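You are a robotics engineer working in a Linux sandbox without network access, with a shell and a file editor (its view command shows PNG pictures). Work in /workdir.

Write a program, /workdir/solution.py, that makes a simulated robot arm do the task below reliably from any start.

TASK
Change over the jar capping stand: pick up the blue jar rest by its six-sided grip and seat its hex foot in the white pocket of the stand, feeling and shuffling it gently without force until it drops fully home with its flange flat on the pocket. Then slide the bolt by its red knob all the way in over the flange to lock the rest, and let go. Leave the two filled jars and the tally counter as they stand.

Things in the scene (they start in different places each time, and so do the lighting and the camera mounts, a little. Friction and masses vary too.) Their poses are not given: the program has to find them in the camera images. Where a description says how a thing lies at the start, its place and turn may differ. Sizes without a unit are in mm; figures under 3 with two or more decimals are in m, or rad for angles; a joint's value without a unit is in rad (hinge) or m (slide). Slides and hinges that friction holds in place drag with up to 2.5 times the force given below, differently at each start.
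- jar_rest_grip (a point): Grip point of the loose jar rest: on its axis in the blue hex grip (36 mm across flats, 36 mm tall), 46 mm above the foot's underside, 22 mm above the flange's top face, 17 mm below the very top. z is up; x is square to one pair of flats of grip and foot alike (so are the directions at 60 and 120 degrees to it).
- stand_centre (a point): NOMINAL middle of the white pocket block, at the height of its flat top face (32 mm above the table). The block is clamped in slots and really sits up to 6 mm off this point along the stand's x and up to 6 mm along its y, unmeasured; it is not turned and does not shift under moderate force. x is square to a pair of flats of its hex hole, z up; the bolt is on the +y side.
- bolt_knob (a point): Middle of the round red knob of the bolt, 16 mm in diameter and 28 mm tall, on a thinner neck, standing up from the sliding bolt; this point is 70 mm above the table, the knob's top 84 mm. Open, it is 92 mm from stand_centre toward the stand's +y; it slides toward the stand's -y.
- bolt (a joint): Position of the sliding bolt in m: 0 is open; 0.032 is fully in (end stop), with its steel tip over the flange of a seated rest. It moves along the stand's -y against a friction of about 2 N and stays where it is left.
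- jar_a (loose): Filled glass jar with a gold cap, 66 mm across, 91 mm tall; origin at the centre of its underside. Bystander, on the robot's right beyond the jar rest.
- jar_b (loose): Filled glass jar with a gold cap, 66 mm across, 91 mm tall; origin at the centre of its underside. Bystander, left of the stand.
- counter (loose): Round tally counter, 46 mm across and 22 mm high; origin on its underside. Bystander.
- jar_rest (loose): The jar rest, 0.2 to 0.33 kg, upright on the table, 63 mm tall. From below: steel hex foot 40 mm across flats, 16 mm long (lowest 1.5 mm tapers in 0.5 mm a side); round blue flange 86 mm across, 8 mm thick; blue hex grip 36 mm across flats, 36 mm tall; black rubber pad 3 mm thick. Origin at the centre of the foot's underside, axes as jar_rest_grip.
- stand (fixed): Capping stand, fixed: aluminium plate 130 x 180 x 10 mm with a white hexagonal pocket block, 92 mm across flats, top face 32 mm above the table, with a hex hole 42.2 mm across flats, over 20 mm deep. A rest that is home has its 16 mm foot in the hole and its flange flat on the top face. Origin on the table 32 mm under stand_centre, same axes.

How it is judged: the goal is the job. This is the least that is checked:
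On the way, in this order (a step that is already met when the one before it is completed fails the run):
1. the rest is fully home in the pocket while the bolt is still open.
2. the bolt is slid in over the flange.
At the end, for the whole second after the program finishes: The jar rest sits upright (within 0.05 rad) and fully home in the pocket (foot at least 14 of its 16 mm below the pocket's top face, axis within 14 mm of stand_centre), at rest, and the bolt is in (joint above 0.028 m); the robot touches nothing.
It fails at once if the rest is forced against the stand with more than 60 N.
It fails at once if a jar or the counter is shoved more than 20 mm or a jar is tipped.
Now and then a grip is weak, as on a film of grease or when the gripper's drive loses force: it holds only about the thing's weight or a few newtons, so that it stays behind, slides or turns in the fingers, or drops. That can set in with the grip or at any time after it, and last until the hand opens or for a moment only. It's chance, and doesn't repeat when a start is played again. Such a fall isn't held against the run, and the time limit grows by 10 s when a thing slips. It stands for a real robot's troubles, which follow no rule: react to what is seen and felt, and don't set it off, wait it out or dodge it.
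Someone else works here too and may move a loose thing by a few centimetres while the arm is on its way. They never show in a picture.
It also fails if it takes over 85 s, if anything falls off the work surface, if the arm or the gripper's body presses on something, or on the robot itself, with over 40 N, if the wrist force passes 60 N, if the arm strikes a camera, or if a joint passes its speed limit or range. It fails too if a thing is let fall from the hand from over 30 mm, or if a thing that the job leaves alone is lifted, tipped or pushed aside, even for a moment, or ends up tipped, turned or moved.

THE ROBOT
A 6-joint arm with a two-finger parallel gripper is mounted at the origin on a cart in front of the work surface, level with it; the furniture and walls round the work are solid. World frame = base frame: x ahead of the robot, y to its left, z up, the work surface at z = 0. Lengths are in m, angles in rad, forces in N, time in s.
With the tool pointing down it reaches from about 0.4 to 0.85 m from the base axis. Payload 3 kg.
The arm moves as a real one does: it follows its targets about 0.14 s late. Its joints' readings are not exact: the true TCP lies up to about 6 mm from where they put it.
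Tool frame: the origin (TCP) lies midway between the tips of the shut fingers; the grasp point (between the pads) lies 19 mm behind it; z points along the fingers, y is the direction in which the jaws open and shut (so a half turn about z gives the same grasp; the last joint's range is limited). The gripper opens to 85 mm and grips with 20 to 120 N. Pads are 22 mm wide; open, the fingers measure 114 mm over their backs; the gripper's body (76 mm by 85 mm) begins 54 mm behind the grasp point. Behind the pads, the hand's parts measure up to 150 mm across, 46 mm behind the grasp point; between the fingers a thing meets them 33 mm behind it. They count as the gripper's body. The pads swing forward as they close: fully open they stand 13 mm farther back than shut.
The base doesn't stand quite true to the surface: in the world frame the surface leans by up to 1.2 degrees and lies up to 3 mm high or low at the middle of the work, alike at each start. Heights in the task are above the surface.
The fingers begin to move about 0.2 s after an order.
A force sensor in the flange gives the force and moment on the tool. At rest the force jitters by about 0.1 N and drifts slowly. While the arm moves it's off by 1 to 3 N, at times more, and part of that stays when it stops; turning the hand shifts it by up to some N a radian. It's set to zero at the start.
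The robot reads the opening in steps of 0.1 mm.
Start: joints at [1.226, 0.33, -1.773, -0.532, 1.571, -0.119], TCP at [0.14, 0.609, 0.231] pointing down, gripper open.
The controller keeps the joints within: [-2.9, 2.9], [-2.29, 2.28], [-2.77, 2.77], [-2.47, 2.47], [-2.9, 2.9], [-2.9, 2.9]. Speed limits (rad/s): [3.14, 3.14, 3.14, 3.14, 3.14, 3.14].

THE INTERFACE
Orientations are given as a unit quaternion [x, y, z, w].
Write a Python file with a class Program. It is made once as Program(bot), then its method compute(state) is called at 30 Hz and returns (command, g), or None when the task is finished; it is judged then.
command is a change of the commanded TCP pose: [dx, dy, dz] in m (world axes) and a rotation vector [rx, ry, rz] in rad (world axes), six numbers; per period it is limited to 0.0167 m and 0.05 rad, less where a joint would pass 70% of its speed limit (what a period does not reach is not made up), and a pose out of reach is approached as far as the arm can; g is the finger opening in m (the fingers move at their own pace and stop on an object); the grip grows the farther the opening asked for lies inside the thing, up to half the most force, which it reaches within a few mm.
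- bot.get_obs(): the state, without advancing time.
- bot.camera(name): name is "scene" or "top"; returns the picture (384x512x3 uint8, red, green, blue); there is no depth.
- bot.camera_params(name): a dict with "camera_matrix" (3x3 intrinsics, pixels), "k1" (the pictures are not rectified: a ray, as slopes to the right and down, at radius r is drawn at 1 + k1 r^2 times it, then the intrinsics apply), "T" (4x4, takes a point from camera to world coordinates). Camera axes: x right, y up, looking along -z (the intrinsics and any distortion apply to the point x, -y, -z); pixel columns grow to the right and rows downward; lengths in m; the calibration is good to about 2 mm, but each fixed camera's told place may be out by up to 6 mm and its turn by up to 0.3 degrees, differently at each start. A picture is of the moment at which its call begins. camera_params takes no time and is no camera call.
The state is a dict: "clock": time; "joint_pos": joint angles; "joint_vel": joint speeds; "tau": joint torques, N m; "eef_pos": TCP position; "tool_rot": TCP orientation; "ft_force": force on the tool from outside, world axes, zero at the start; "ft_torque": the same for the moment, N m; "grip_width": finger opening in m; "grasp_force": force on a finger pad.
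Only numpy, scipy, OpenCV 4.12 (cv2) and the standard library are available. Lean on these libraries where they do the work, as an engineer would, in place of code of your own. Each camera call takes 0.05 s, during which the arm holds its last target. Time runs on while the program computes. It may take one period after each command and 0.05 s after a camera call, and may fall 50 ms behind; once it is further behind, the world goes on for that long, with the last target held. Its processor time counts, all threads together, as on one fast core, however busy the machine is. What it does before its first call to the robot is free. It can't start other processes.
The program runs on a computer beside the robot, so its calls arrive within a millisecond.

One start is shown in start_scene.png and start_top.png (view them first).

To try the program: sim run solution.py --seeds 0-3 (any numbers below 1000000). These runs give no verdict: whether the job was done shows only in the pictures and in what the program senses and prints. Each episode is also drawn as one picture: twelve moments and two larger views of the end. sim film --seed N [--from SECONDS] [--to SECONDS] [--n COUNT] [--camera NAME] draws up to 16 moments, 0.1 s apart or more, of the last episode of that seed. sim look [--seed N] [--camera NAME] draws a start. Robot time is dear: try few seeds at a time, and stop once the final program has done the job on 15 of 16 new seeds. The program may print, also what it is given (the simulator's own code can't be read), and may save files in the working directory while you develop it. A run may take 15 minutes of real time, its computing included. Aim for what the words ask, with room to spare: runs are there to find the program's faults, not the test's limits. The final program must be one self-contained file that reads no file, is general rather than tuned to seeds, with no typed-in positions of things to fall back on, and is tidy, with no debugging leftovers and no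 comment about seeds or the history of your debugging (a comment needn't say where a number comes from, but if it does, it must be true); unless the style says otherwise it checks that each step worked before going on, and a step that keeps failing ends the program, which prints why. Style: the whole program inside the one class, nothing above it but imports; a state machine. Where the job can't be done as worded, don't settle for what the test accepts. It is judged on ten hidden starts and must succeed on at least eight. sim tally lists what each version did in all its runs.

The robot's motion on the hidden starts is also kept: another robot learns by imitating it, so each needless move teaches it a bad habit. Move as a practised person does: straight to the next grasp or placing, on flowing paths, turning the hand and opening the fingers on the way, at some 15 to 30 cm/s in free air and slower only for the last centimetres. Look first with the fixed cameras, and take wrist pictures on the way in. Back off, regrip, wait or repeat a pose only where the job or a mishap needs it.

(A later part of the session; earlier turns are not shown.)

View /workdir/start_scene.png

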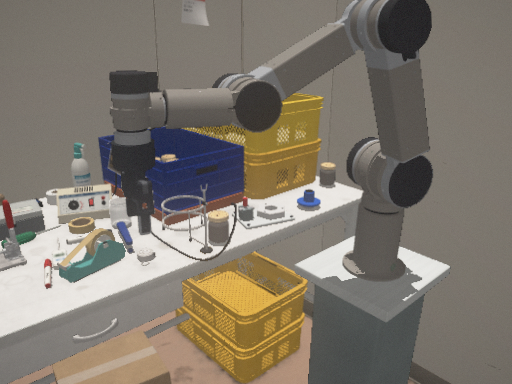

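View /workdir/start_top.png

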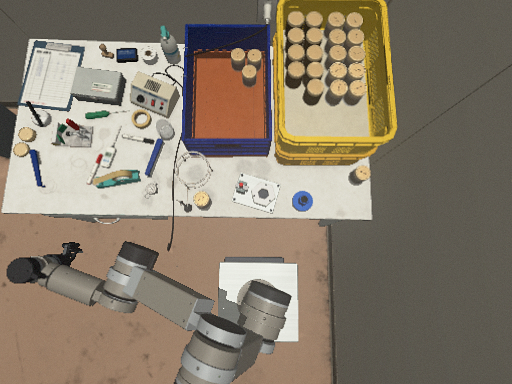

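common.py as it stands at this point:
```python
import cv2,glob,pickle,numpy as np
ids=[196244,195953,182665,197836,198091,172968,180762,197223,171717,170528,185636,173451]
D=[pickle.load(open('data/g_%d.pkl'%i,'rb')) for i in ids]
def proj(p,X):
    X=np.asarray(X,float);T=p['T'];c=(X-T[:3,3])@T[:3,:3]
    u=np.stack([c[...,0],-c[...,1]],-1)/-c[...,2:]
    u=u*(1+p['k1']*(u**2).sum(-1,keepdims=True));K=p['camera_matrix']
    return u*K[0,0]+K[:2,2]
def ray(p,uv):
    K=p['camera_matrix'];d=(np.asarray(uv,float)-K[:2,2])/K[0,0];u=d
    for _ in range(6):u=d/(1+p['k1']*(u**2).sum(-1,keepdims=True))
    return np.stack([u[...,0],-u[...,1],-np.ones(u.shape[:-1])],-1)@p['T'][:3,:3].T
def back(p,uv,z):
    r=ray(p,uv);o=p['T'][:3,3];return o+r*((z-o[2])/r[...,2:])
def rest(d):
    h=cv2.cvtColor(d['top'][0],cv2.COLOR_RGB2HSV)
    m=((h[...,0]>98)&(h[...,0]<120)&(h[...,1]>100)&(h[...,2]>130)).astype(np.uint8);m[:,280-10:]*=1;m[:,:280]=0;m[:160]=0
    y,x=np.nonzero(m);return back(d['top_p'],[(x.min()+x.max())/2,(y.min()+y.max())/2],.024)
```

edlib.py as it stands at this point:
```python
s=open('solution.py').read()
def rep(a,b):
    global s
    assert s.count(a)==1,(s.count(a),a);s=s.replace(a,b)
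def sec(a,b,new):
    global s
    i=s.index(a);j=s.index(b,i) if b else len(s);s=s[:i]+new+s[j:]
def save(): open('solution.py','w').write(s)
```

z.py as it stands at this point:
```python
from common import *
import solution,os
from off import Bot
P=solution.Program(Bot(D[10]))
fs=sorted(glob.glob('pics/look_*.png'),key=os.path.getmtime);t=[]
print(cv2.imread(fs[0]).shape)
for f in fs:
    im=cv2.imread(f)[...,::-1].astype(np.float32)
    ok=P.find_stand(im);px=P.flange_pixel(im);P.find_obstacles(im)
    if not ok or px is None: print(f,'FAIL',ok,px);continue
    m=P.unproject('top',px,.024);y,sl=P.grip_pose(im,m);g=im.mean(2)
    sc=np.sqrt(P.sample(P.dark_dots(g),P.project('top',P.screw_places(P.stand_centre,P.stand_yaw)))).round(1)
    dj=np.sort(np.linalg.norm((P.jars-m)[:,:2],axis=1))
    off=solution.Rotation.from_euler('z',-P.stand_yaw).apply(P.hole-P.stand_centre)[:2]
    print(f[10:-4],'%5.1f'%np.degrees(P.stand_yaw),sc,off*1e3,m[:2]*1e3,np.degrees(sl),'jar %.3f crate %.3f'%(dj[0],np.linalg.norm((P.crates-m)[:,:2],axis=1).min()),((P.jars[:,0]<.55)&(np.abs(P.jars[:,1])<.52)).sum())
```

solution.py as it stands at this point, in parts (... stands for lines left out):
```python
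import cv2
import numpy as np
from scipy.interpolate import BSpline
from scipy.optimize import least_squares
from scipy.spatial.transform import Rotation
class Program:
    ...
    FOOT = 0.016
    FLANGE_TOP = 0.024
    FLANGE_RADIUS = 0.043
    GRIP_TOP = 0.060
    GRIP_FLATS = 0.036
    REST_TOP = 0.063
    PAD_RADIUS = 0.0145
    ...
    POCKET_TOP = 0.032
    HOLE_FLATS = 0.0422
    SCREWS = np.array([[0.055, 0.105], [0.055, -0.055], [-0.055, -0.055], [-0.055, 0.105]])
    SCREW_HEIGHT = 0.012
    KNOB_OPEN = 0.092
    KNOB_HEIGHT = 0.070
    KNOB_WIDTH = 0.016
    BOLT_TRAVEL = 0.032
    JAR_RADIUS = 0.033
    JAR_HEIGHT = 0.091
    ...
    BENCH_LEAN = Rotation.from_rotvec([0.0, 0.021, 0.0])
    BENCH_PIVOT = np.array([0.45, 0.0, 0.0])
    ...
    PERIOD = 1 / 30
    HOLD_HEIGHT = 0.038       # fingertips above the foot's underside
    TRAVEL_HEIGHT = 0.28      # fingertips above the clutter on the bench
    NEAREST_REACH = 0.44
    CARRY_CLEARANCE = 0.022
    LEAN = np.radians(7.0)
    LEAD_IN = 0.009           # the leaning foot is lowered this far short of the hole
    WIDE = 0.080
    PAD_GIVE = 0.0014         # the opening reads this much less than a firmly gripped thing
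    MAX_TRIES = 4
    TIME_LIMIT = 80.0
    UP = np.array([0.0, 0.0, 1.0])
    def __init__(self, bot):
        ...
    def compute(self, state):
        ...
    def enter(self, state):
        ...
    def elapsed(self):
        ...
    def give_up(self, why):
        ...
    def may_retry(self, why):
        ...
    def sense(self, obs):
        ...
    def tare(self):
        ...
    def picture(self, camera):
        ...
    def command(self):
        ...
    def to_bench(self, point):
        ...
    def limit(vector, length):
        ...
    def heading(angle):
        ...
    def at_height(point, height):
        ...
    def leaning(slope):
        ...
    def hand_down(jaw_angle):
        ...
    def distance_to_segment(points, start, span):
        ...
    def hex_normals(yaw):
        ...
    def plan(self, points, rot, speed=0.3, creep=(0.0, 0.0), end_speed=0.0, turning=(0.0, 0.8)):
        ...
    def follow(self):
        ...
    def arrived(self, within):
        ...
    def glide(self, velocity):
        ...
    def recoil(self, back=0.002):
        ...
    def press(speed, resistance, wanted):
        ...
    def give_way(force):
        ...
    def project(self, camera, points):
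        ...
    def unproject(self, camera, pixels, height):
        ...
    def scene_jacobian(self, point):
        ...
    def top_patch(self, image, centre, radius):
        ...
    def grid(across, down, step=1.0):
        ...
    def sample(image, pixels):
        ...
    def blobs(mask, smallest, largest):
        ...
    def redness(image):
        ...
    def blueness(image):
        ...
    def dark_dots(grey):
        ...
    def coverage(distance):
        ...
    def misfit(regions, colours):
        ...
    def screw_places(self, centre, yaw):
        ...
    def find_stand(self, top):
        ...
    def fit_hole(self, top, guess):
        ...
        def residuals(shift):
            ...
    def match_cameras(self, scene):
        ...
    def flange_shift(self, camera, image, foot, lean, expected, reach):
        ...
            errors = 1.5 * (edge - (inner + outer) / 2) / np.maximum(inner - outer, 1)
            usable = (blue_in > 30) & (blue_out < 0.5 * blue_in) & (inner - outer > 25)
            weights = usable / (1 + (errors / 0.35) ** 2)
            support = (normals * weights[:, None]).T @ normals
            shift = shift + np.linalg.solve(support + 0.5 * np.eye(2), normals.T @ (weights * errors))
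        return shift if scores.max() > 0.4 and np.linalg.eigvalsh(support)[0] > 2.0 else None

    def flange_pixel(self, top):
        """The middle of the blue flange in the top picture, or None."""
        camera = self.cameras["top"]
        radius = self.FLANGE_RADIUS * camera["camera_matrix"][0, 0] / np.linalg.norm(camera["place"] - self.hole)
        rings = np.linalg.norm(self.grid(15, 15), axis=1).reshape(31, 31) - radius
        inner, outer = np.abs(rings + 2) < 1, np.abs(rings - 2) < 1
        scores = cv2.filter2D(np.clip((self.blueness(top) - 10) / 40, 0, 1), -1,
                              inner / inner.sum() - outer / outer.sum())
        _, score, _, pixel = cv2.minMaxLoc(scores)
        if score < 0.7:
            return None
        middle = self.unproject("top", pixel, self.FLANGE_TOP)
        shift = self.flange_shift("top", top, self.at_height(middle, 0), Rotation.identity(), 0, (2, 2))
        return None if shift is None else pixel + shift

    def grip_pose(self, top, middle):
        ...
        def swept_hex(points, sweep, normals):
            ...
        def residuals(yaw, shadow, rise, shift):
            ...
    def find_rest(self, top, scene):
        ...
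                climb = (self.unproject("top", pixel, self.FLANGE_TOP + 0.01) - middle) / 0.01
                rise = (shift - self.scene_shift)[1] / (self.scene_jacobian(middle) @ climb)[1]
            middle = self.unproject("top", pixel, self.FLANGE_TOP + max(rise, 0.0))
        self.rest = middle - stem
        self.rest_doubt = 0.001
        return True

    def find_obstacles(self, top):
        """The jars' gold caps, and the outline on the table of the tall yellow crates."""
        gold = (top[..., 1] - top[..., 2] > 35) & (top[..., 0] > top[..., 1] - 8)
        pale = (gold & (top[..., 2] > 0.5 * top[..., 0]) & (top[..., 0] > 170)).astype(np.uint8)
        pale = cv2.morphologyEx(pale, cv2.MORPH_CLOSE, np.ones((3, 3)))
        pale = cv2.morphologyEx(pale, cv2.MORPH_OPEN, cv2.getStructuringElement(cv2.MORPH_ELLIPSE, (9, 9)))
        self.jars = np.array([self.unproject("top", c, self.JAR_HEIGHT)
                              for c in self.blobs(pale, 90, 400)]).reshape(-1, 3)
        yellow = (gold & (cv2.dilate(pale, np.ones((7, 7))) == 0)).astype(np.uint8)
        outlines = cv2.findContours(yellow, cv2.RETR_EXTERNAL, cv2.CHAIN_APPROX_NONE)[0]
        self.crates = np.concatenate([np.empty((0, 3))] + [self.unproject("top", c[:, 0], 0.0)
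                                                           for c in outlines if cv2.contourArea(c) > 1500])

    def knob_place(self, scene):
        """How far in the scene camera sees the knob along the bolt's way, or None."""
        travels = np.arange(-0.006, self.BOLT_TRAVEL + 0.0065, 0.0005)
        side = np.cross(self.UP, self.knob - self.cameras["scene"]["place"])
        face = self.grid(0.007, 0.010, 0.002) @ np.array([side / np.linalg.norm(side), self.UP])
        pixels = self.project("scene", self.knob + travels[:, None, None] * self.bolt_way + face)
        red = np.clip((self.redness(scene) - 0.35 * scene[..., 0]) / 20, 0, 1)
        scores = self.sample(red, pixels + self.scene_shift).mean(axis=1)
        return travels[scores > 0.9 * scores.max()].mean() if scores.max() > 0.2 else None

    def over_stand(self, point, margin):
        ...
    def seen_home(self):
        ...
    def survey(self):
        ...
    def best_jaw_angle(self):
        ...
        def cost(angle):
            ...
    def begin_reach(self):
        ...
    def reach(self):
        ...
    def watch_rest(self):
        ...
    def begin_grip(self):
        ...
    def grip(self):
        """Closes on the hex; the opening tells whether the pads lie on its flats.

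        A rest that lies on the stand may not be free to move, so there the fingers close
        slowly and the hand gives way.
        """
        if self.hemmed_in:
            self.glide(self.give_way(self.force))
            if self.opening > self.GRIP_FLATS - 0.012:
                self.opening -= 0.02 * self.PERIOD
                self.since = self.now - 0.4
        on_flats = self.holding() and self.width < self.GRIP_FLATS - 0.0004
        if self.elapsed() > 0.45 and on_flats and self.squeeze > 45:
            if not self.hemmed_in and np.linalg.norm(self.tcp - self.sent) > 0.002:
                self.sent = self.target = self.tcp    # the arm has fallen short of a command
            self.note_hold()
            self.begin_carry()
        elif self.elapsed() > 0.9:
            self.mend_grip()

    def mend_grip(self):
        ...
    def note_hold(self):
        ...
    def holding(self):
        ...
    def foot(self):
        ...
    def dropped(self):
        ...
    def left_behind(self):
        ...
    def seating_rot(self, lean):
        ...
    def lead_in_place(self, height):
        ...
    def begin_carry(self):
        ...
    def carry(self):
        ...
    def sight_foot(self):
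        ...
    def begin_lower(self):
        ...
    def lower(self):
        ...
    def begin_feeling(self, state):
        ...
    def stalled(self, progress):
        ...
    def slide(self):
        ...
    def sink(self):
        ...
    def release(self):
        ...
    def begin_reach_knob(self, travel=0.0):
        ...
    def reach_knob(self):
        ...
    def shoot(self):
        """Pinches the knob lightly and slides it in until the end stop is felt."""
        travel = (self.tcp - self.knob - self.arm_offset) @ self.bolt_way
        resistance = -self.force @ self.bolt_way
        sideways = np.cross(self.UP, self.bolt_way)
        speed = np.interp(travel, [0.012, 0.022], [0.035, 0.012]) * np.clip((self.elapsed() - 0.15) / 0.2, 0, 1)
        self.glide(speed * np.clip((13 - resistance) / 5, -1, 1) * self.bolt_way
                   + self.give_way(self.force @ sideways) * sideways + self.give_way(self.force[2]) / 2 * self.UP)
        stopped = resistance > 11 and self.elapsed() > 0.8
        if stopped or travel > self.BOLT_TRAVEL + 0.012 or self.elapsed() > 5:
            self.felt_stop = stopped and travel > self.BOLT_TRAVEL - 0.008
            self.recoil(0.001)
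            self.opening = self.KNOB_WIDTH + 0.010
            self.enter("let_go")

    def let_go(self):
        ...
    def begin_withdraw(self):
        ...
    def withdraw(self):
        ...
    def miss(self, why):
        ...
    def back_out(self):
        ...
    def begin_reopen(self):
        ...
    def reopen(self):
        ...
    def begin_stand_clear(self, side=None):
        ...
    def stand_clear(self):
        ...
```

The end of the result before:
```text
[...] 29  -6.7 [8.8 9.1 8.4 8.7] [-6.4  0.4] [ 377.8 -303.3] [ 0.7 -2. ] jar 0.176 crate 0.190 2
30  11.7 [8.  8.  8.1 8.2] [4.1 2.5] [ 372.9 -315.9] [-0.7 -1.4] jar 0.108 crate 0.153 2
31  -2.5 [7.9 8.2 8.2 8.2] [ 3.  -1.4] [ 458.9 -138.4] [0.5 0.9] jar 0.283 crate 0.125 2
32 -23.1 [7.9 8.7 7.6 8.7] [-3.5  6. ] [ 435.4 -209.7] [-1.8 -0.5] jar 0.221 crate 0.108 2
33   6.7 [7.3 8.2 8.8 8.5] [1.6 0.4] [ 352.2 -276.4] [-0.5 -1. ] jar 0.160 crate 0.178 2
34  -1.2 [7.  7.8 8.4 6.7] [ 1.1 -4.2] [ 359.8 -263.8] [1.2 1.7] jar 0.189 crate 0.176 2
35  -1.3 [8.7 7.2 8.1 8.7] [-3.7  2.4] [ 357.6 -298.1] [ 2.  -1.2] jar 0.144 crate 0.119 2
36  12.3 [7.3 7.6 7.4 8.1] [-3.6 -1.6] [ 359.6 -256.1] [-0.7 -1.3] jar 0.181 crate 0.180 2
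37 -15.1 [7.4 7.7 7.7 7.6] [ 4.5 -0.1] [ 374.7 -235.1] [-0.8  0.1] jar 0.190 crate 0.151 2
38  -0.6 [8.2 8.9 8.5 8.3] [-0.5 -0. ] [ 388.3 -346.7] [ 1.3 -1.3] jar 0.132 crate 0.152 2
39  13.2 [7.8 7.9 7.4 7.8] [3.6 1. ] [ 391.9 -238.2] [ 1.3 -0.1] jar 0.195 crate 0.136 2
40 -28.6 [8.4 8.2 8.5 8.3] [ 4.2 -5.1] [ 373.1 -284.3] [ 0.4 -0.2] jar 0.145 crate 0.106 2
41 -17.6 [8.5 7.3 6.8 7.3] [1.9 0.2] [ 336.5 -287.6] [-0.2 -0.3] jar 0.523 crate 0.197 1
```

```bash
cd /workdir; cat > z.py <<'E'
from common import *
t=[]
for k in (15,41):
    im=cv2.imread('pics/look_%d.png'%k);top=im[...,::-1].astype(np.float32)
    gold = (top[..., 1] - top[..., 2] > 35) & (top[..., 0] > top[..., 1] - 8)
    pale = (gold & (top[..., 2] > 0.5 * top[..., 0]) & (top[..., 0] > 170))
    m=np.dstack([pale,gold,gold]).astype(np.uint8)*255
    t.append(np.hstack([cv2.resize(a[140:240,170:400],None,fx=4,fy=4,interpolation=cv2.INTER_NEAREST) for a in(im,m)]))
cv2.imwrite('z.png',np.vstack(t))
E
python3 z.py
```

View /workdir/z.png

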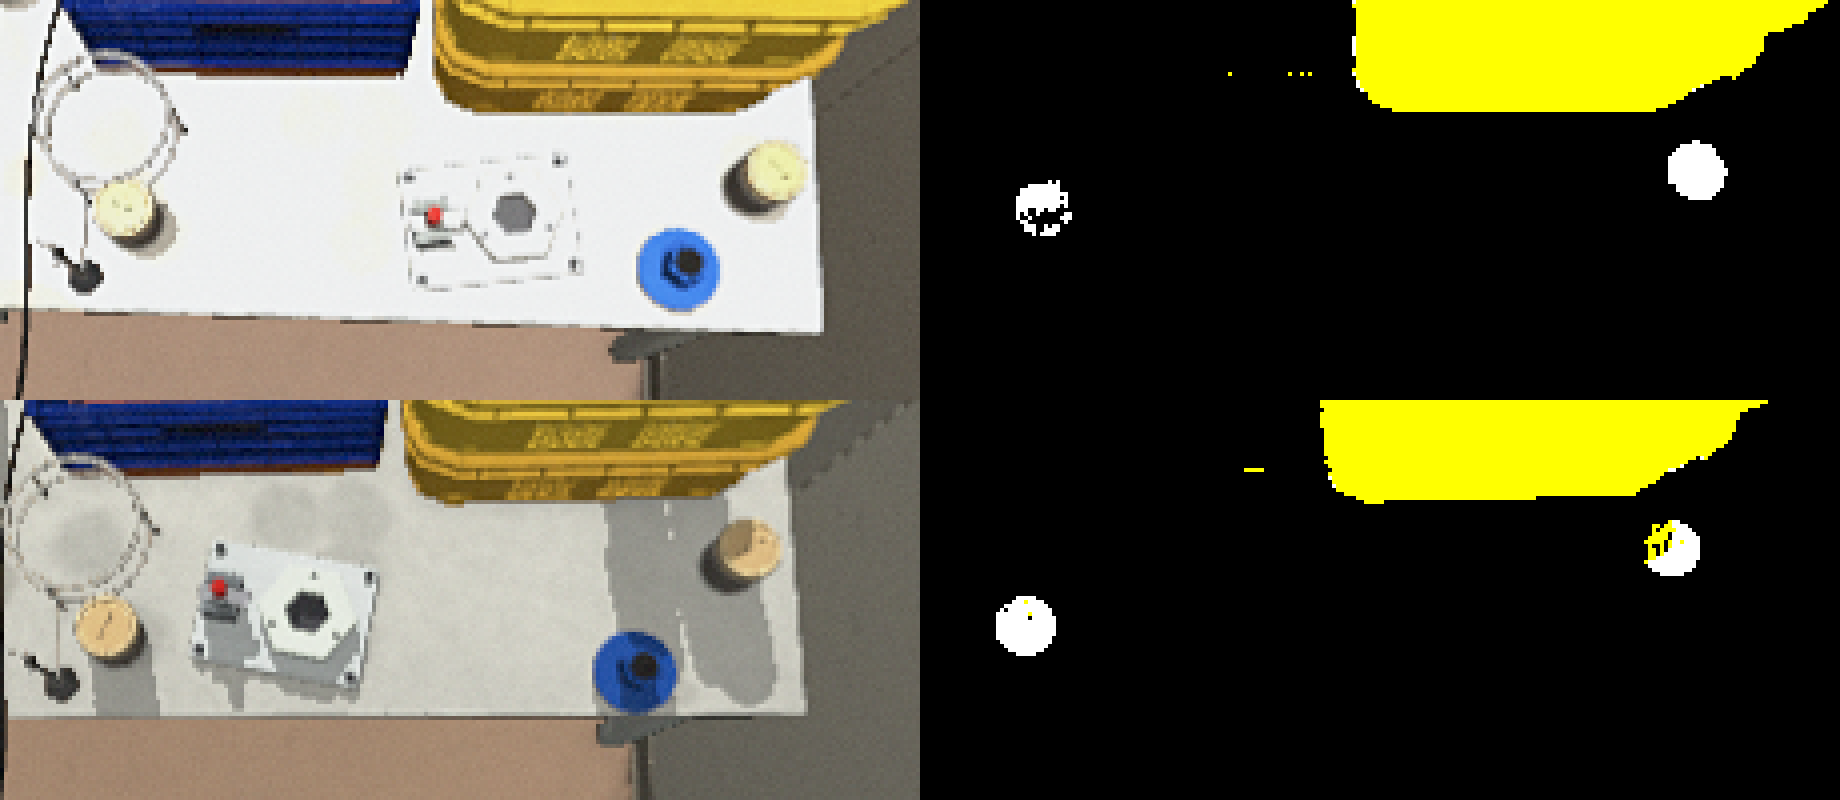

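```bash
cd /workdir; cat > ed6.py <<'E'
from edlib import *
sec("    def flange_pixel(self, top):","        _, score, _, pixel",'''    def disc_scores(self, values, radius):
        """For each pixel of the top picture, how a disc of this real radius stands out there."""
        camera = self.cameras["top"]
        radius *= camera["camera_matrix"][0, 0] / np.linalg.norm(camera["place"] - self.hole)
        rings = np.linalg.norm(self.grid(15, 15), axis=1).reshape(31, 31) - radius
        inner, outer = np.abs(rings + 2) < 1, np.abs(rings - 2) < 1
        return cv2.filter2D(values, -1, inner / inner.sum() - outer / outer.sum())

    def flange_pixel(self, top):
        """The middle of the blue flange in the top picture, or None."""
        scores = self.disc_scores(np.clip((self.blueness(top) - 10) / 40, 0, 1), self.FLANGE_RADIUS)
''')
sec("    def find_obstacles","    def knob_place",'''    def find_obstacles(self, top):
        """The outline on the table of the tall yellow crates, and the jars by their gold caps."""
        red, green, blue = cv2.split(top)
        yellow = (green - blue > 35) & (red > green - 8)
        outlines = cv2.findContours(yellow.astype(np.uint8), cv2.RETR_EXTERNAL, cv2.CHAIN_APPROX_NONE)[0]
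        crates = [outline for outline in outlines if cv2.contourArea(outline) > 1500]
        self.crates = np.concatenate([np.empty((0, 3))] + [self.unproject("top", c[:, 0], 0.0) for c in crates])
        gold = np.clip(green - blue, 0, 50) * (red > green - 8)
        crate_area = cv2.fillPoly(np.zeros(gold.shape, np.uint8), crates, 1)
        gold[(crate_area > 0) & (blue < 0.5 * red)] = 0
        scores = self.disc_scores(gold, self.JAR_RADIUS)
        peaks = (scores > 17) & (scores == cv2.dilate(scores, np.ones((13, 13))))
        self.jars = np.array([self.unproject("top", pixel, self.JAR_HEIGHT)
                              for pixel in self.blobs(peaks, 1, 20)]).reshape(-1, 3)

''')
rep("self.tcp - self.sent) > 0.002:","self.tcp - self.sent) > 0.0025:")
rep("np.clip((13 - resistance) / 5, -1, 1)","np.clip((12 - resistance) / 4, -1, 1)")
rep("resistance > 11 and","resistance > 9.5 and")
save()
E
python3 ed6.py; cat > z.py <<'E'
from common import *
import solution,os
class Bot:
    def __init__(s,d):s.d=d
    def get_obs(s):return s.d['st']
    def camera_params(s,n):return s.d[n+'_p']
P=solution.Program(Bot(D[10]))
ims=[cv2.imread(f)[...,::-1] for f in sorted(glob.glob('pics/look_*.png'),key=os.path.getmtime)]+[d['top'][0] for d in D]
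od=P.disc_scores
def ds(v,r):
    global S;S=od(v,r);return S
P.disc_scores=ds
for i,im in enumerate(ims):
    im=np.ascontiguousarray(im).astype(np.float32);P.find_stand(im);P.flange_pixel(im);f=S.max();P.find_obstacles(im)
    J=P.jars[(P.jars[:,0]<.6)&(P.jars[:,1]<.36)&(P.jars[:,0]>.2)];uv=np.round(P.project('top',J)).astype(int)
    print(i+1,'%.2f'%f,'hole y %.2f'%P.hole[1],[(round(j[0],2).item(),round(j[1],2).item(),int(S[v,u])) for j,(u,v) in zip(J,uv)])
E
python3 z.py
```

```text
1 1.00 hole y 0.00 [(0.49, -0.41, 35), (0.45, 0.24, 31)]
2 1.00 hole y 0.02 [(0.47, -0.42, 41), (0.44, 0.2, 41)]
3 1.00 hole y -0.01 [(0.47, -0.45, 40), (0.44, 0.21, 39)]
4 1.00 hole y -0.09 [(0.4, -0.4, 45), (0.43, 0.22, 43)]
5 1.00 hole y -0.02 [(0.42, -0.44, 40), (0.43, 0.19, 40)]
6 1.00 hole y 0.01 [(0.46, -0.42, 42), (0.46, 0.2, 34)]
7 1.00 hole y 0.04 [(0.42, -0.4, 40), (0.45, 0.23, 28)]
8 1.00 hole y -0.13 [(0.4, -0.44, 45), (0.44, 0.19, 43)]
9 1.00 hole y -0.07 [(0.59, -0.5, 18), (0.41, -0.46, 39), (0.43, 0.19, 38)]
10 1.00 hole y -0.04 [(0.43, -0.44, 42), (0.43, 0.23, 41)]
11 1.00 hole y -0.01 [(0.4, -0.42, 35), (0.4, 0.21, 34)]
12 1.00 hole y -0.09 [(0.59, -0.5, 20), (0.39, -0.44, 34), (0.41, 0.2, 33)]
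13 1.00 hole y -0.04 [(0.6, -0.49, 19), (0.42, -0.41, 37), (0.45, 0.19, 36)]
14 1.00 hole y -0.03 [(0.43, -0.42, 43), (0.46, 0.23, 38)]
15 1.00 hole y -0.17 [(0.41, -0.43, 44), (0.45, 0.23, 34)]
16 0.99 hole y -0.12 [(0.45, 0.21, 41), (0.32, -0.29, 47)]
17 1.00 hole y 0.10 [(0.59, -0.15, 20), (0.52, 0.28, 40), (0.42, -0.41, 39)]
18 1.00 hole y -0.10 [(0.41, -0.31, 42), (0.43, 0.2, 39)]
19 1.00 hole y -0.02 [(0.43, 0.21, 41), (0.33, -0.38, 44)]
20 1.00 hole y 0.04 [(0.49, -0.42, 43), (0.42, 0.24, 40)]
21 1.00 hole y -0.03 [(0.43, -0.39, 46), (0.47, 0.21, 42)]
22 1.00 hole y -0.08 [(0.5, -0.38, 39), (0.44, 0.21, 40)]
23 1.00 hole y 0.03 [(0.5, -0.41, 36), (0.46, 0.23, 31)]
24 1.00 hole y -0.00 [(0.47, -0.43, 37), (0.44, 0.2, 36)]
25 1.00 hole y -0.04 [(0.56, -0.49, 20), (0.46, 0.21, 35), (0.38, -0.43, 39)]
26 1.00 hole y -0.04 [(0.43, -0.43, 37), (0.42, 0.19, 34)]
27 1.00 hole y 0.03 [(0.44, -0.41, 39), (0.45, 0.24, 40)]
28 1.00 hole y -0.16 [(0.44, -0.45, 39), (0.45, 0.18, 39)]
29 1.00 hole y -0.02 [(0.5, -0.43, 42), (0.45, 0.23, 41)]
30 1.00 hole y 0.03 [(0.43, -0.41, 39), (0.39, 0.2, 38)]
31 1.00 hole y 0.05 [(0.53, -0.41, 42), (0.44, 0.24, 41)]
32 1.00 hole y -0.02 [(0.42, -0.43, 38), (0.46, 0.22, 38)]
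33 1.00 hole y -0.00 [(0.45, -0.4, 37), (0.45, 0.25, 33)]
34 1.00 hole y -0.12 [(0.44, -0.44, 45), (0.44, 0.2, 40)]
35 1.00 hole y -0.01 [(0.56, -0.5, 20), (0.35, -0.44, 36), (0.42, 0.19, 34)]
36 1.00 hole y 0.01 [(0.43, -0.42, 30), (0.47, 0.19, 29)]
37 1.00 hole y -0.12 [(0.49, 0.21, 37), (0.39, -0.42, 44)]
38 1.00 hole y 0.02 [(0.47, -0.44, 40), (0.44, 0.23, 38)]
39 1.00 hole y 0.05 [(0.46, -0.42, 38), (0.41, 0.23, 39)]
40 1.00 hole y -0.09 [(0.57, -0.48, 19), (0.38, -0.43, 41), (0.42, 0.22, 41)]
41 1.00 hole y 0.05 [(0.44, -0.41, 35), (0.44, 0.25, 39)]
42 1.00 hole y -0.01 [(0.41, -0.43, 40), (0.46, 0.18, 37)]
43 1.00 hole y 0.01 [(0.45, -0.41, 35), (0.45, 0.24, 32)]
44 1.00 hole y 0.02 [(0.47, -0.43, 39), (0.45, 0.23, 37)]
45 1.00 hole y 0.01 [(0.44, -0.44, 43), (0.45, 0.22, 41)]
46 1.00 hole y -0.06 [(0.45, -0.41, 46), (0.44, 0.24, 39)]
47 1.00 hole y 0.00 [(0.45, -0.4, 46), (0.46, 0.21, 37)]
48 1.00 hole y 0.04 [(0.5, 0.21, 33), (0.42, -0.42, 41)]
49 1.00 hole y -0.03 [(0.47, -0.43, 42), (0.47, 0.24, 40)]
50 1.00 hole y -0.02 [(0.38, -0.3, 43), (0.43, 0.22, 37)]
51 1.00 hole y -0.01 [(0.6, -0.49, 17), (0.41, -0.45, 41), (0.47, 0.17, 37)]
52 1.00 hole y -0.04 [(0.5, -0.41, 38), (0.46, 0.23, 32)]
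53 1.00 hole y 0.00 [(0.39, -0.43, 39), (0.44, 0.2, 39)]
```

```bash
cd /workdir; sed -i 's/(scores > 17)/(scores > 24)/' solution.py; cat solution.py; awk 'length>120' solution.py | wc -l
```

```text
import cv2
import numpy as np
from scipy.interpolate import BSpline
from scipy.optimize import least_squares
from scipy.spatial.transform import Rotation


class Program:
    """Seats the jar rest in the capping stand and locks it with the bolt.

    A state machine. Each state is a method run once a period; its begin_ method sets it up.

        survey > reach > grip > carry > lower > slide > sink > release
               > reach_knob > shoot > let_go > withdraw > finished

    The foot goes in as a person would put it in: leaning a little, one edge dips into the
    hole, slides to the far wall, and the rest is straightened as it sinks.
    After a mishap the states back_out, reopen and stand_clear lead back into that line.
    All is reckoned in a frame that is level with the bench; units are m, rad, N and s.
    """

    # The rest; heights from the underside of its foot
    FOOT = 0.016
    FLANGE_TOP = 0.024
    FLANGE_RADIUS = 0.043
    GRIP_TOP = 0.060
    GRIP_FLATS = 0.036
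    REST_TOP = 0.063
    PAD_RADIUS = 0.0145

    # The stand; places from its nominal centre, heights from the table
    POCKET_TOP = 0.032
    HOLE_FLATS = 0.0422
    SCREWS = np.array([[0.055, 0.105], [0.055, -0.055], [-0.055, -0.055], [-0.055, 0.105]])
    SCREW_HEIGHT = 0.012
    KNOB_OPEN = 0.092
    KNOB_HEIGHT = 0.070
    KNOB_WIDTH = 0.016
    BOLT_TRAVEL = 0.032

    JAR_RADIUS = 0.033
    JAR_HEIGHT = 0.091

    # The bench against the robot's base, measured by touch and by the cameras
    BENCH_LEAN = Rotation.from_rotvec([0.0, 0.021, 0.0])
    BENCH_PIVOT = np.array([0.45, 0.0, 0.0])

    # How the work is done
    PERIOD = 1 / 30
    HOLD_HEIGHT = 0.038       # fingertips above the foot's underside
    TRAVEL_HEIGHT = 0.28      # fingertips above the clutter on the bench
    NEAREST_REACH = 0.44
    CARRY_CLEARANCE = 0.022
    LEAN = np.radians(7.0)
    LEAD_IN = 0.009           # the leaning foot is lowered this far short of the hole
    WIDE = 0.080
    PAD_GIVE = 0.0014         # the opening reads this much less than a firmly gripped thing
    MAX_TRIES = 4
    TIME_LIMIT = 80.0

    UP = np.array([0.0, 0.0, 1.0])

    def __init__(self, bot):
        self.bot = bot
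        self.cameras = {name: dict(bot.camera_params(name)) for name in ("top", "scene")}
        for camera in self.cameras.values():
            camera["place"] = self.to_bench(camera["T"][:3, 3])
            camera["axes"] = self.BENCH_LEAN.inv().as_matrix() @ camera["T"][:3, :3]
        self.forces = []
        self.zero = np.zeros(3)
        self.sense(bot.get_obs())
        self.target, self.target_rot = self.tcp, self.tcp_rot
        self.sent, self.sent_rot = self.tcp, self.tcp_rot
        self.velocity = np.zeros(3)
        self.opening = self.WIDE
        self.arm_offset = np.zeros(3)     # the arm's reading less the cameras', at the stand
        self.last_picture = self.now
        self.tries = {}
        self.twists = [-1, 1]
        self.enter("survey")

    def compute(self, state):
        self.sense(state)
        if self.now > self.TIME_LIMIT:
            self.give_up("out of time while in state " + self.state)
        if self.state != "finished":
            getattr(self, self.state)()
        if self.state == "finished":
            return None
        return self.command(), self.opening

    # ------------------------------------------------------------------ machinery

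    def enter(self, state):
        self.state, self.since = state, self.now

    def elapsed(self):
        return self.now - self.since

    def give_up(self, why):
        print("Stopped: " + why)
        self.enter("finished")

    def may_retry(self, why):
        """Counts a mishap; ends the program when the same one keeps happening."""
        self.tries[why] = self.tries.get(why, 0) + 1
        if self.tries[why] >= self.MAX_TRIES:
            self.give_up("%s, %d times" % (why, self.tries[why]))
            return False
        print("%.1f s: %s; trying again" % (self.now, why))
        return True

    def sense(self, obs):
        self.now = obs["clock"]
        self.tcp = self.to_bench(obs["eef_pos"])
        self.tcp_rot = self.BENCH_LEAN.inv() * Rotation.from_quat(obs["tool_rot"])
        self.width = obs["grip_width"]
        self.squeeze = obs["grasp_force"]
        self.forces = self.forces[-7:] + [self.BENCH_LEAN.inv().apply(obs["ft_force"])]
        self.force = np.mean(self.forces[-2:], axis=0) - self.zero

    def tare(self):
        self.zero = np.median(self.forces, axis=0)
        self.force = np.mean(self.forces[-2:], axis=0) - self.zero

    def picture(self, camera):
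        """Takes a picture; self.tcp is then the hand's place in it."""
        self.sense(self.bot.get_obs())
        image = self.bot.camera(camera).astype(np.float32)
        self.now = self.last_picture = self.bot.get_obs()["clock"]
        return image

    def command(self):
        """The step from the pose last sent toward the target, small enough to be made in full.

        Near the base the joints turn fastest for a vertical step, so that is kept shorter.
        """
        most = np.array([0.015, 0.015, 0.009])
        step = most * self.limit((self.target - self.sent) / most, 1.0)
        turn = self.limit((self.target_rot * self.sent_rot.inv()).as_rotvec(), 0.04)
        self.sent = self.sent + step
        self.sent_rot = Rotation.from_rotvec(turn) * self.sent_rot
        return self.BENCH_LEAN.apply([step, turn]).ravel()

    # ------------------------------------------------------------------ geometry

    def to_bench(self, point):
        return self.BENCH_LEAN.inv().apply(point - self.BENCH_PIVOT) + self.BENCH_PIVOT

    @staticmethod
    def limit(vector, length):
        return vector * min(1.0, length / (np.linalg.norm(vector) + 1e-12))

    @staticmethod
    def heading(angle):
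        return np.array([np.cos(angle), np.sin(angle), 0.0])

    @staticmethod
    def at_height(point, height):
        return np.array([point[0], point[1], height])

    @staticmethod
    def leaning(slope):
        """The rotation that tips the vertical over by the given slope in x and y."""
        return Rotation.from_rotvec(np.arctan([-slope[1], slope[0], 0.0]))

    @staticmethod
    def hand_down(jaw_angle):
        """The hand pointing down, its jaws closing along the given heading."""
        return Rotation.from_euler("xz", [np.pi, jaw_angle - np.pi / 2])

    @staticmethod
    def distance_to_segment(points, start, span):
        """Distances in the plane from points to the segment from start to start + span."""
        offsets, span = points[..., :2] - start[:2], span[:2]
        along = np.clip(offsets @ span / (span @ span + 1e-12), 0, 1)
        return np.linalg.norm(offsets - along[..., None] * span, axis=-1)

    @staticmethod
    def hex_normals(yaw):
        angles = np.asarray(yaw)[..., None] + np.arange(6) * np.pi / 3
        return np.stack([np.cos(angles), np.sin(angles)], -2)

    # ------------------------------------------------------------------ motion

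    def plan(self, points, rot, speed=0.3, creep=(0.0, 0.0), end_speed=0.0, turning=(0.0, 0.8)):
        """Plans a flowing path from the present target, guided by points and ending on the last.

        creep is (distance, speed) for the last stretch; the hand turns to rot between the two
        shares of the path given by turning.
        """
        start_speed = np.linalg.norm(self.velocity)
        lead = [self.target + 0.1 * self.velocity] if start_speed > 0.02 else []
        control = np.array([self.target, *lead, *points])
        degree = min(2, len(control) - 1)
        knots = np.r_[[0] * degree, np.linspace(0, 1, len(control) - degree + 1), [1] * degree]
        self.path = BSpline(knots, control, degree)(np.linspace(0, 1, 160))
        steps = np.diff(self.path, axis=0)
        lengths = np.linalg.norm(steps, axis=1) + 1e-9
        run = np.r_[0, np.cumsum(lengths)]
        bend = np.linalg.norm(np.diff(steps / lengths[:, None], axis=0), axis=1) / lengths[1:]
        cap = np.r_[start_speed, np.minimum(speed, np.sqrt(0.6 / (bend + 1e-6))), end_speed]
        cap = np.where(run[-1] - run < creep[0], np.minimum(cap, creep[1]), cap)
        self.turn_from = self.target_rot
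        self.turn = (rot * self.target_rot.inv()).as_rotvec()
        turn_run = np.array(turning) * run[-1]
        turn_speed = np.ptp(turn_run) * 0.8 / (np.linalg.norm(self.turn) + 1e-6)
        cap = np.where((run >= turn_run[0]) & (run <= turn_run[1]), np.minimum(cap, turn_speed), cap)
        gap = run[:, None] - run[None, :]
        speeds = np.sqrt((cap ** 2 + 2 * np.where(gap > 0, 0.6, -0.45) * gap).min(axis=1))
        self.path_times = np.r_[0, np.cumsum(2 * lengths / (speeds[1:] + speeds[:-1] + 1e-9))]
        self.turn_times = np.interp(turn_run, run, self.path_times)
        self.path_start = self.now

    def follow(self):
        """Advances along the planned path; true once its end is commanded."""
        time = self.now - self.path_start + self.PERIOD
        here, ahead = (np.array([np.interp(t, self.path_times, axis) for axis in self.path.T])
                       for t in (time, time + self.PERIOD))
        self.target, self.velocity = here, (ahead - here) / self.PERIOD
        share = np.interp(time, self.turn_times, [0, 1])
        self.target_rot = Rotation.from_rotvec(share ** 2 * (3 - 2 * share) * self.turn) * self.turn_from
        return time >= self.path_times[-1]

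    def arrived(self, within):
        late = self.now - self.path_start - self.path_times[-1]
        return self.follow() and (np.linalg.norm(self.tcp - self.target) < within or late > 0.6)

    def glide(self, velocity):
        self.velocity = velocity
        self.target = self.target + velocity * self.PERIOD

    def recoil(self, back=0.002):
        """Takes back the lead that the target has over the arm, to stop at once on a contact."""
        self.target = self.tcp - self.limit(self.target - self.tcp, back)
        self.velocity = np.zeros(3)

    @staticmethod
    def press(speed, resistance, wanted):
        """A speed that dies away as the resistance reaches the wanted force, then reverses."""
        return speed * np.clip(1 - resistance / wanted, -1, 1)

    @staticmethod
    def give_way(force):
        """A speed that yields to a sideways force."""
        return np.sign(force) * np.clip(np.abs(force) - 1.2, 0, 8) * 0.0013

    # ------------------------------------------------------------------ camera tools

    def project(self, camera, points):
        p = self.cameras[camera]
        local = (points - p["place"]) @ p["axes"]
        slopes = local[..., :2] * [1, -1] / -local[..., 2:]
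        slopes = slopes * (1 + p["k1"] * (slopes ** 2).sum(-1, keepdims=True))
        return slopes * np.diag(p["camera_matrix"])[:2] + p["camera_matrix"][:2, 2]

    def unproject(self, camera, pixels, height):
        """Where the pixels' rays meet the level plane at the given height."""
        p = self.cameras[camera]
        pixels = np.asarray(pixels, float)
        slopes = cv2.undistortPoints(pixels.reshape(-1, 1, 2), p["camera_matrix"],
                                     np.array([p["k1"], 0, 0, 0])).reshape(pixels.shape)
        rays = np.concatenate([slopes * [1, -1], -np.ones_like(slopes[..., :1])], -1) @ p["axes"].T
        return p["place"] + rays * (height - p["place"][2]) / rays[..., 2:]

    def scene_jacobian(self, point):
        """Pixels of shift in the scene picture per metre that the point moves, 2 x 3."""
        return (self.project("scene", point + 0.001 * np.eye(3)) - self.project("scene", point)).T / 0.001

    def top_patch(self, image, centre, radius):
        """The top picture round a point: offsets in the point's level plane, and colours."""
        pixels = self.grid(12, 12) + np.round(self.project("top", centre))
        offsets = (self.unproject("top", pixels, centre[2]) - centre)[:, :2]
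        inside = np.linalg.norm(offsets, axis=1) < radius
        return offsets[inside], self.sample(image, pixels[inside]).astype(float)

    @staticmethod
    def grid(across, down, step=1.0):
        axes = (np.arange(-reach, reach + step / 2, step) for reach in (across, down))
        return np.stack(np.meshgrid(*axes), -1).reshape(-1, 2)

    @staticmethod
    def sample(image, pixels):
        table = pixels.astype(np.float32).reshape(-1, pixels.shape[-2], 2)
        return cv2.remap(image, table, None, cv2.INTER_LINEAR).reshape(pixels.shape[:-1] + image.shape[2:])

    @staticmethod
    def blobs(mask, smallest, largest):
        _, _, stats, centres = cv2.connectedComponentsWithStats(mask.astype(np.uint8))
        return [c for c, area in zip(centres[1:], stats[1:, 4]) if smallest <= area <= largest]

    @staticmethod
    def redness(image):
        return image[..., 0] - np.maximum(image[..., 1], image[..., 2])

    @staticmethod
    def blueness(image):
        return image[..., 2] - image[..., 0]

    @staticmethod
    def dark_dots(grey):
        return np.maximum(cv2.GaussianBlur(grey, (0, 0), 1.6) - cv2.GaussianBlur(grey, (0, 0), 0.6), 1e-3)

    @staticmethod
    def coverage(distance):
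        """How much of a top-camera pixel a shape covers, given the distance outside its edge."""
        return np.clip(0.5 - distance / 0.0055, 0, 1)

    @staticmethod
    def misfit(regions, colours):
        """What is left of the pixels' colours once each region has been given its best colour."""
        transposed = np.swapaxes(regions, -1, -2)
        gram = transposed @ regions + 1e-3 * np.eye(regions.shape[-1])
        return regions @ np.linalg.solve(gram, transposed @ colours) - colours

    # ------------------------------------------------------------------ finding things

    def screw_places(self, centre, yaw):
        """The plate's four screws, for one pose of the stand or for many."""
        cos, sin = np.cos(yaw)[..., None], np.sin(yaw)[..., None]
        x, y = self.SCREWS.T
        return np.stack([centre[..., :1] + cos * x - sin * y, centre[..., 1:2] + sin * x + cos * y,
                         0 * cos * x + self.SCREW_HEIGHT], -1)

    def find_stand(self, top):
        """Finds a red knob beside a dark hole within four screws; the screws give the turn."""
        grey = top.mean(axis=2)
        dots = self.dark_dots(grey)
        holes = [self.unproject("top", c, self.POCKET_TOP)
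                 for c in self.blobs(grey < 0.65 * np.percentile(grey, 90), 50, 130)]
        best_score, best = 20.0, None
        for blob in self.blobs(self.redness(top) > 70, 4, 40):
            knob = self.unproject("top", blob, self.KNOB_HEIGHT + 0.008)
            for hole in holes:
                span = (knob - hole)[:2]
                if abs(np.linalg.norm(span) - self.KNOB_OPEN) > 0.014:
                    continue
                shifts, turns = self.grid(0.006, 0.006, 0.0015), np.linspace(-0.14, 0.14, 15)
                yaws = np.repeat(np.arctan2(-span[0], span[1]) + turns, len(shifts))
                centres = (knob[:2] + np.tile(shifts, (len(turns), 1))
< truncated lines 341-665 >
....0, (self.width + self.PAD_GIVE) / corners))
                self.rest_yaw = self.jaw_angle = self.jaw_angle + self.twists.pop() * askew
                self.begin_reopen()
            else:
                self.begin_stand_clear()

    def note_hold(self):
        """Notes where the rest sits in the hand, and the unknowns that may put its foot elsewhere.

        The jaws centre the rest between them; along the pads it stays where it stood. Each
        unknown is a column: what one standard deviation of it does to the arm's place as the
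        cameras see it, and to the rest's place in the hand.
        """
        self.hold = self.tcp_rot.inv().apply(self.rest - self.tcp) * [1, 0, 1]
        pads, jaws, _ = self.tcp_rot.as_matrix().T
        pads_at_stand = self.seating_rot(0.0).apply([1, 0, 0])
        none = np.zeros(3)
        unknowns = [(0.005 * pads, 0.005 * pads_at_stand),    # arm against camera, along the pads
                    (0.006 * jaws, none),                     # the same along the jaws
                    (0.0018 * pads, none),                    # the change in these on the way over
                    (0.0018 * jaws, none),
                    (none, (self.rest_doubt if self.watched else 0.008) * pads_at_stand),
                    (none, 0.0012 * self.UP)]
        self.arm_spread, self.hand_spread = np.transpose(unknowns, (1, 2, 0))
        self.correction = np.zeros(3)
        self.lead_in = self.LEAD_IN
        self.backed_out = False

    def holding(self):
        return self.width > self.GRIP_FLATS - 0.004

    def foot(self):
        """Where the held rest's foot is, as the cameras see it."""
        return self.tcp + self.tcp_rot.apply(self.hold) + self.correction

    def dropped(self):
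        """Starts the recovery if the rest has left the fingers."""
        if self.holding():
            return False
        if self.may_retry("the rest slipped out of the fingers"):
            if self.state == "carry" and self.left_behind():
                self.begin_reopen()
            else:
                self.rest = self.at_height(self.foot(), 0.0)
                self.begin_stand_clear()
        return True

    def left_behind(self):
        """Whether the rest is seen standing on the table where it was gripped."""
        before = self.rest
        self.watch_rest()
        return (self.watched and np.linalg.norm(self.rest - before) < 0.02
                and not self.over_stand(self.rest, 0.03))

    # ------------------------------------------------------------------ states: seating

    def seating_rot(self, lean):
        return self.leaning(np.tan(lean) * self.slide_way) * self.hand_down(self.slide_angle)

    def lead_in_place(self, height):
        """The fingertips' place with the leaning foot short of the hole and height above it."""
        foot = self.hole - self.lead_in * self.slide_way + height * self.UP
        return foot - self.correction - self.seating_rot(self.LEAN).apply(self.hold)

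    def begin_carry(self):
        """Plans the way to above the pocket: low, but over any jar and bowed away from the crates."""
        goal = self.lead_in_place(self.CARRY_CLEARANCE)
        span = goal - self.target
        bow = np.clip(0.085 - self.distance_to_segment(self.crates, self.target, span).min(initial=1), 0, 0.03)
        passing = self.distance_to_segment(self.jars, self.target + self.limit(span, 0.02), span)
        over_jar = passing.min(initial=1) < self.JAR_RADIUS + self.FLANGE_RADIUS + 0.025 + bow
        height = goal[2] + 0.008 + (self.JAR_HEIGHT - self.POCKET_TOP if over_jar else 0)
        points = [self.target + (height - self.target[2]) * self.rest_lean.apply(self.UP)]
        for share in (0.1, 0.7) if over_jar else (0.5,) if bow > 0 else ():
            points.append(self.at_height(self.target + share * span - [1.5 * bow, 0, 0], height))
        points += [self.at_height(goal - self.limit(span, 0.06) / 2, goal[2] + 0.008), goal]
        self.plan(points, self.seating_rot(self.LEAN), speed=0.25, end_speed=0.03, turning=(0.15, 0.95))
        self.enter("carry")

    def carry(self):
        if not self.dropped() and self.follow():
            self.begin_lower()

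    def sight_foot(self):
        """Corrects the foot's place from the scene picture, in which the hole's place is known."""
        image = self.picture("scene")
        foot = self.foot() - self.correction
        lean = self.tcp_rot * Rotation.from_euler("x", np.pi)
        shift = self.flange_shift("scene", image, foot, lean, self.scene_shift, (9, 9))
        if shift is None:
            return False
        jacobian = self.scene_jacobian(foot + self.FLANGE_TOP * self.UP)
        surprise = shift - self.scene_shift
        spread = self.hand_spread - self.arm_spread
        effect, noise = jacobian @ spread, np.diag([0.25, 0.3]) ** 2
        if surprise @ np.linalg.solve(effect @ effect.T + noise, surprise) > 9:
            spread[2, -1] = 0.01     # it has slid in the fingers
            effect = jacobian @ spread
        estimate = effect.T @ np.linalg.solve(effect @ effect.T + noise, surprise)
        self.correction = spread @ estimate
        self.arm_offset = self.at_height(self.arm_spread @ estimate, 0.0)
        return True

    def begin_lower(self):
        speed = 0.04 if self.sight_foot() else 0.012
        self.tare()
        goal = self.lead_in_place(0.004)
        self.plan([self.at_height(goal, (goal[2] + self.target[2]) / 2), goal], self.seating_rot(self.LEAN),
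                  speed=speed, creep=(0.004, 0.015), end_speed=0.006)
        self.enter("lower")

    def lower(self):
        """Brings the leaning foot down to just above the pocket."""
        if self.dropped():
            return
        if self.force[2] > 5:
            self.recoil()
        elif not self.follow():
            if abs(self.force[2]) < 1.5:
                self.tare()
            return
        self.begin_feeling("slide")

    def begin_feeling(self, state):
        self.farthest, self.last_gain = -np.inf, self.now
        self.straightened = 0.0
        self.enter(state)

    def stalled(self, progress):
        if progress > self.farthest + 0.0005:
            self.farthest, self.last_gain = progress, self.now
        return self.now - self.last_gain > 1.8

    def slide(self):
        """Dips the low edge into the hole and slides it to the far wall until the foot drops in."""
        if self.dropped():
            return
        foot = self.foot() - self.hole
        if self.force[2] > 5 and foot[2] > 0.0035:
            # A touch this early means that the rest has slid down in the fingers.
            self.hold[2] += foot[2] - 0.001
        sideways = np.cross(self.UP, self.slide_way)
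        down = self.press(0.006, self.force[2], 8.0) if self.force[2] < 8 or self.force[2] > 16 else 0.0
        forward = self.press(0.008, -self.force @ self.slide_way - 0.3 * max(self.force[2], 0), 3.5)
        self.glide(forward * self.slide_way * (foot[2] < 0.005) - down * self.UP
                   + self.give_way(self.force @ sideways) * sideways)
        if foot[2] < -0.003:
            self.begin_feeling("sink")
        elif foot @ self.slide_way > 0.009 or self.stalled(foot @ self.slide_way - 2 * foot[2]):
            self.miss("the foot did not find the hole")

    def sink(self):
        """Lets the foot down the hole, straightening it, until the flange lies on the pocket."""
        if self.dropped():
            return
        depth = self.POCKET_TOP - self.foot()[2]
        self.straightened = min(1.0, self.straightened + self.PERIOD / 1.4)
        lean = self.LEAN * (1 + np.cos(np.pi * self.straightened)) / 2
        foot = self.target + self.target_rot.apply(self.hold)
        self.target_rot = self.seating_rot(lean)
        self.target = foot - self.target_rot.apply(self.hold)
        speed = np.interp(self.FOOT - self.FLANGE_RADIUS * lean - depth, [0.002, 0.004], [0.004, 0.008])
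        self.glide(np.r_[self.give_way(self.force[:2]), -self.press(speed, self.force[2], 10.0)])
        landed = lean < 0.01 and self.force[2] > 3.5 + 0.4 * np.linalg.norm(self.force[:2])
        if self.stalled(depth) or depth > self.FOOT + 0.004 or (landed and depth > self.FOOT - 0.003):
            self.recoil()
            if self.seen_home():
                self.opening = self.GRIP_FLATS + 0.014
                self.arm_offset = self.at_height(self.arm_offset + self.foot() - self.hole, 0.0)
                self.enter("release")
            else:
                self.miss("the foot did not go home")

    def release(self):
        if self.width > self.GRIP_FLATS + 0.004:
            self.begin_reach_knob()
        elif self.elapsed() > 2:
            self.give_up("the fingers do not open")

    # ------------------------------------------------------------------ states: locking

    def begin_reach_knob(self, travel=0.0):
        """Goes to straddle the knob, which stands travel along its way."""
        goal = self.knob + self.arm_offset + (travel + 0.006) * self.bolt_way - 0.005 * self.UP
        height = max(goal[2] + 0.05, self.target[2])
        self.plan([self.at_height(self.target, height), self.at_height(goal, height), goal],
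                  self.hand_down(self.stand_yaw + np.pi / 2), speed=0.2, creep=(0.012, 0.04), turning=(0.25, 0.8))
        self.opening = self.KNOB_WIDTH + np.interp(travel, [0, 0.02], [0.038, 0.022])
        self.seating_checked = False
        self.enter("reach_knob")

    def reach_knob(self):
        """Rises from the rest, checks on the way that it has stayed home, and straddles the knob."""
        if not self.seating_checked and self.elapsed() > 0.5:
            self.seating_checked = self.seen_home()
            if not self.seating_checked:
                self.rest = self.hole
                if self.may_retry("the rest is not home after letting go"):
                    self.begin_stand_clear()
                return
        if np.linalg.norm((self.tcp - self.path[-1])[:2]) > 0.02 or self.tcp[2] > self.path[-1, 2] + 0.03:
            self.tare()
        elif self.force[2] > 6:
            self.recoil()
            self.felt_stop = False
            self.begin_withdraw()
            return
        if self.arrived(0.005):
            self.tare()
            self.opening = self.KNOB_WIDTH - 0.0003
            self.enter("shoot")

    def shoot(self):
        """Pinches the knob lightly and slides it in until the end stop is felt."""
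        travel = (self.tcp - self.knob - self.arm_offset) @ self.bolt_way
        resistance = -self.force @ self.bolt_way
        sideways = np.cross(self.UP, self.bolt_way)
        speed = np.interp(travel, [0.012, 0.022], [0.035, 0.012]) * np.clip((self.elapsed() - 0.15) / 0.2, 0, 1)
        self.glide(speed * np.clip((12 - resistance) / 4, -1, 1) * self.bolt_way
                   + self.give_way(self.force @ sideways) * sideways + self.give_way(self.force[2]) / 2 * self.UP)
        stopped = resistance > 9.5 and self.elapsed() > 0.8
        if stopped or travel > self.BOLT_TRAVEL + 0.012 or self.elapsed() > 5:
            self.felt_stop = stopped and travel > self.BOLT_TRAVEL - 0.008
            self.recoil(0.001)
            self.opening = self.KNOB_WIDTH + 0.010
            self.enter("let_go")

    def let_go(self):
        if self.width > self.KNOB_WIDTH + 0.005:
            self.begin_withdraw()
        elif self.elapsed() > 2:
            self.give_up("the fingers do not open")

    def begin_withdraw(self):
        self.plan([self.tcp + 0.07 * self.UP], self.target_rot, speed=0.2)
        self.enter("withdraw")

    def withdraw(self):
        """Rises clear, then checks by eye that the bolt is in and the rest still home."""
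        if not self.arrived(0.005):
            return
        scene = self.picture("scene")
        travel = self.knob_place(scene)
        if travel is None:
            travel = self.BOLT_TRAVEL if self.felt_stop else 0.0
        if travel < self.BOLT_TRAVEL - (0.007 if self.felt_stop else 0.003):
            if self.may_retry("the bolt is not in"):
                self.begin_reach_knob(max(travel, 0.0))
        elif self.seen_home():
            print("The rest is seated and the bolt is in.")
            self.enter("finished")
        else:
            self.give_up("the bolt is in, but the rest is not seen to be home")

    # ------------------------------------------------------------------ states: recovering

    def miss(self, why):
        """After a first miss with this grip, backs out and aims afresh; after a second, regrips."""
        if not self.may_retry(why):
            return
        if self.backed_out or self.squeeze < 45:
            self.rest = self.at_height(self.foot(), 0.0)
            self.begin_stand_clear()
            return
        self.backed_out = True
        self.lead_in += 0.003
        self.arm_spread[:, 2:4] *= 3
        self.velocity = np.zeros(3)
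        self.plan([self.at_height(self.target, self.lead_in_place(0.014)[2])], self.target_rot, speed=0.04)
        self.enter("back_out")

    def back_out(self):
        if not self.dropped() and self.arrived(0.003):
            self.begin_lower()

    def begin_reopen(self):
        self.opening = self.WIDE
        self.velocity = np.zeros(3)
        self.enter("reopen")

    def reopen(self):
        """Opens the hand for a fresh grip on a rest that still stands under it."""
        if self.width > self.WIDE - 0.015:
            if self.tcp[2] < self.rest[2] + self.HOLD_HEIGHT + 0.006:
                self.target_rot = self.rest_lean * self.hand_down(self.jaw_angle)
                self.begin_grip()
            else:
                self.begin_reach()
        elif self.elapsed() > 2:
            self.give_up("the fingers do not open")

    def begin_stand_clear(self, side=None):
        """Opens the hand and takes it out of the top camera's view of the rest."""
        self.side = side or (1 if self.rest[1] < self.hole[1] - 0.12 else -1)
        goal = np.array([self.NEAREST_REACH, np.clip(self.rest[1] + self.side * 0.24, -0.35, self.knob[1]), 0.17])
        self.opening = self.WIDE
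        self.jaw_angle = self.slide_angle
        self.velocity = np.zeros(3)
        self.plan([self.at_height(self.target, goal[2]), goal], self.hand_down(np.pi / 2), turning=(0.3, 1))
        self.path_start += 0.35
        self.enter("stand_clear")

    def stand_clear(self):
        if not self.arrived(0.01):
            return
        top, scene = self.picture("top"), self.picture("scene")
        found = self.find_rest(top, scene)
        self.now = self.bot.get_obs()["clock"]
        if not found:
            if self.may_retry("the rest is not to be seen standing"):
                self.begin_stand_clear(-self.side)
        elif np.linalg.norm((self.rest - self.hole)[:2]) < 0.004 and self.seen_home():
            self.begin_reach_knob()
        else:
            self.begin_reach()
0
```

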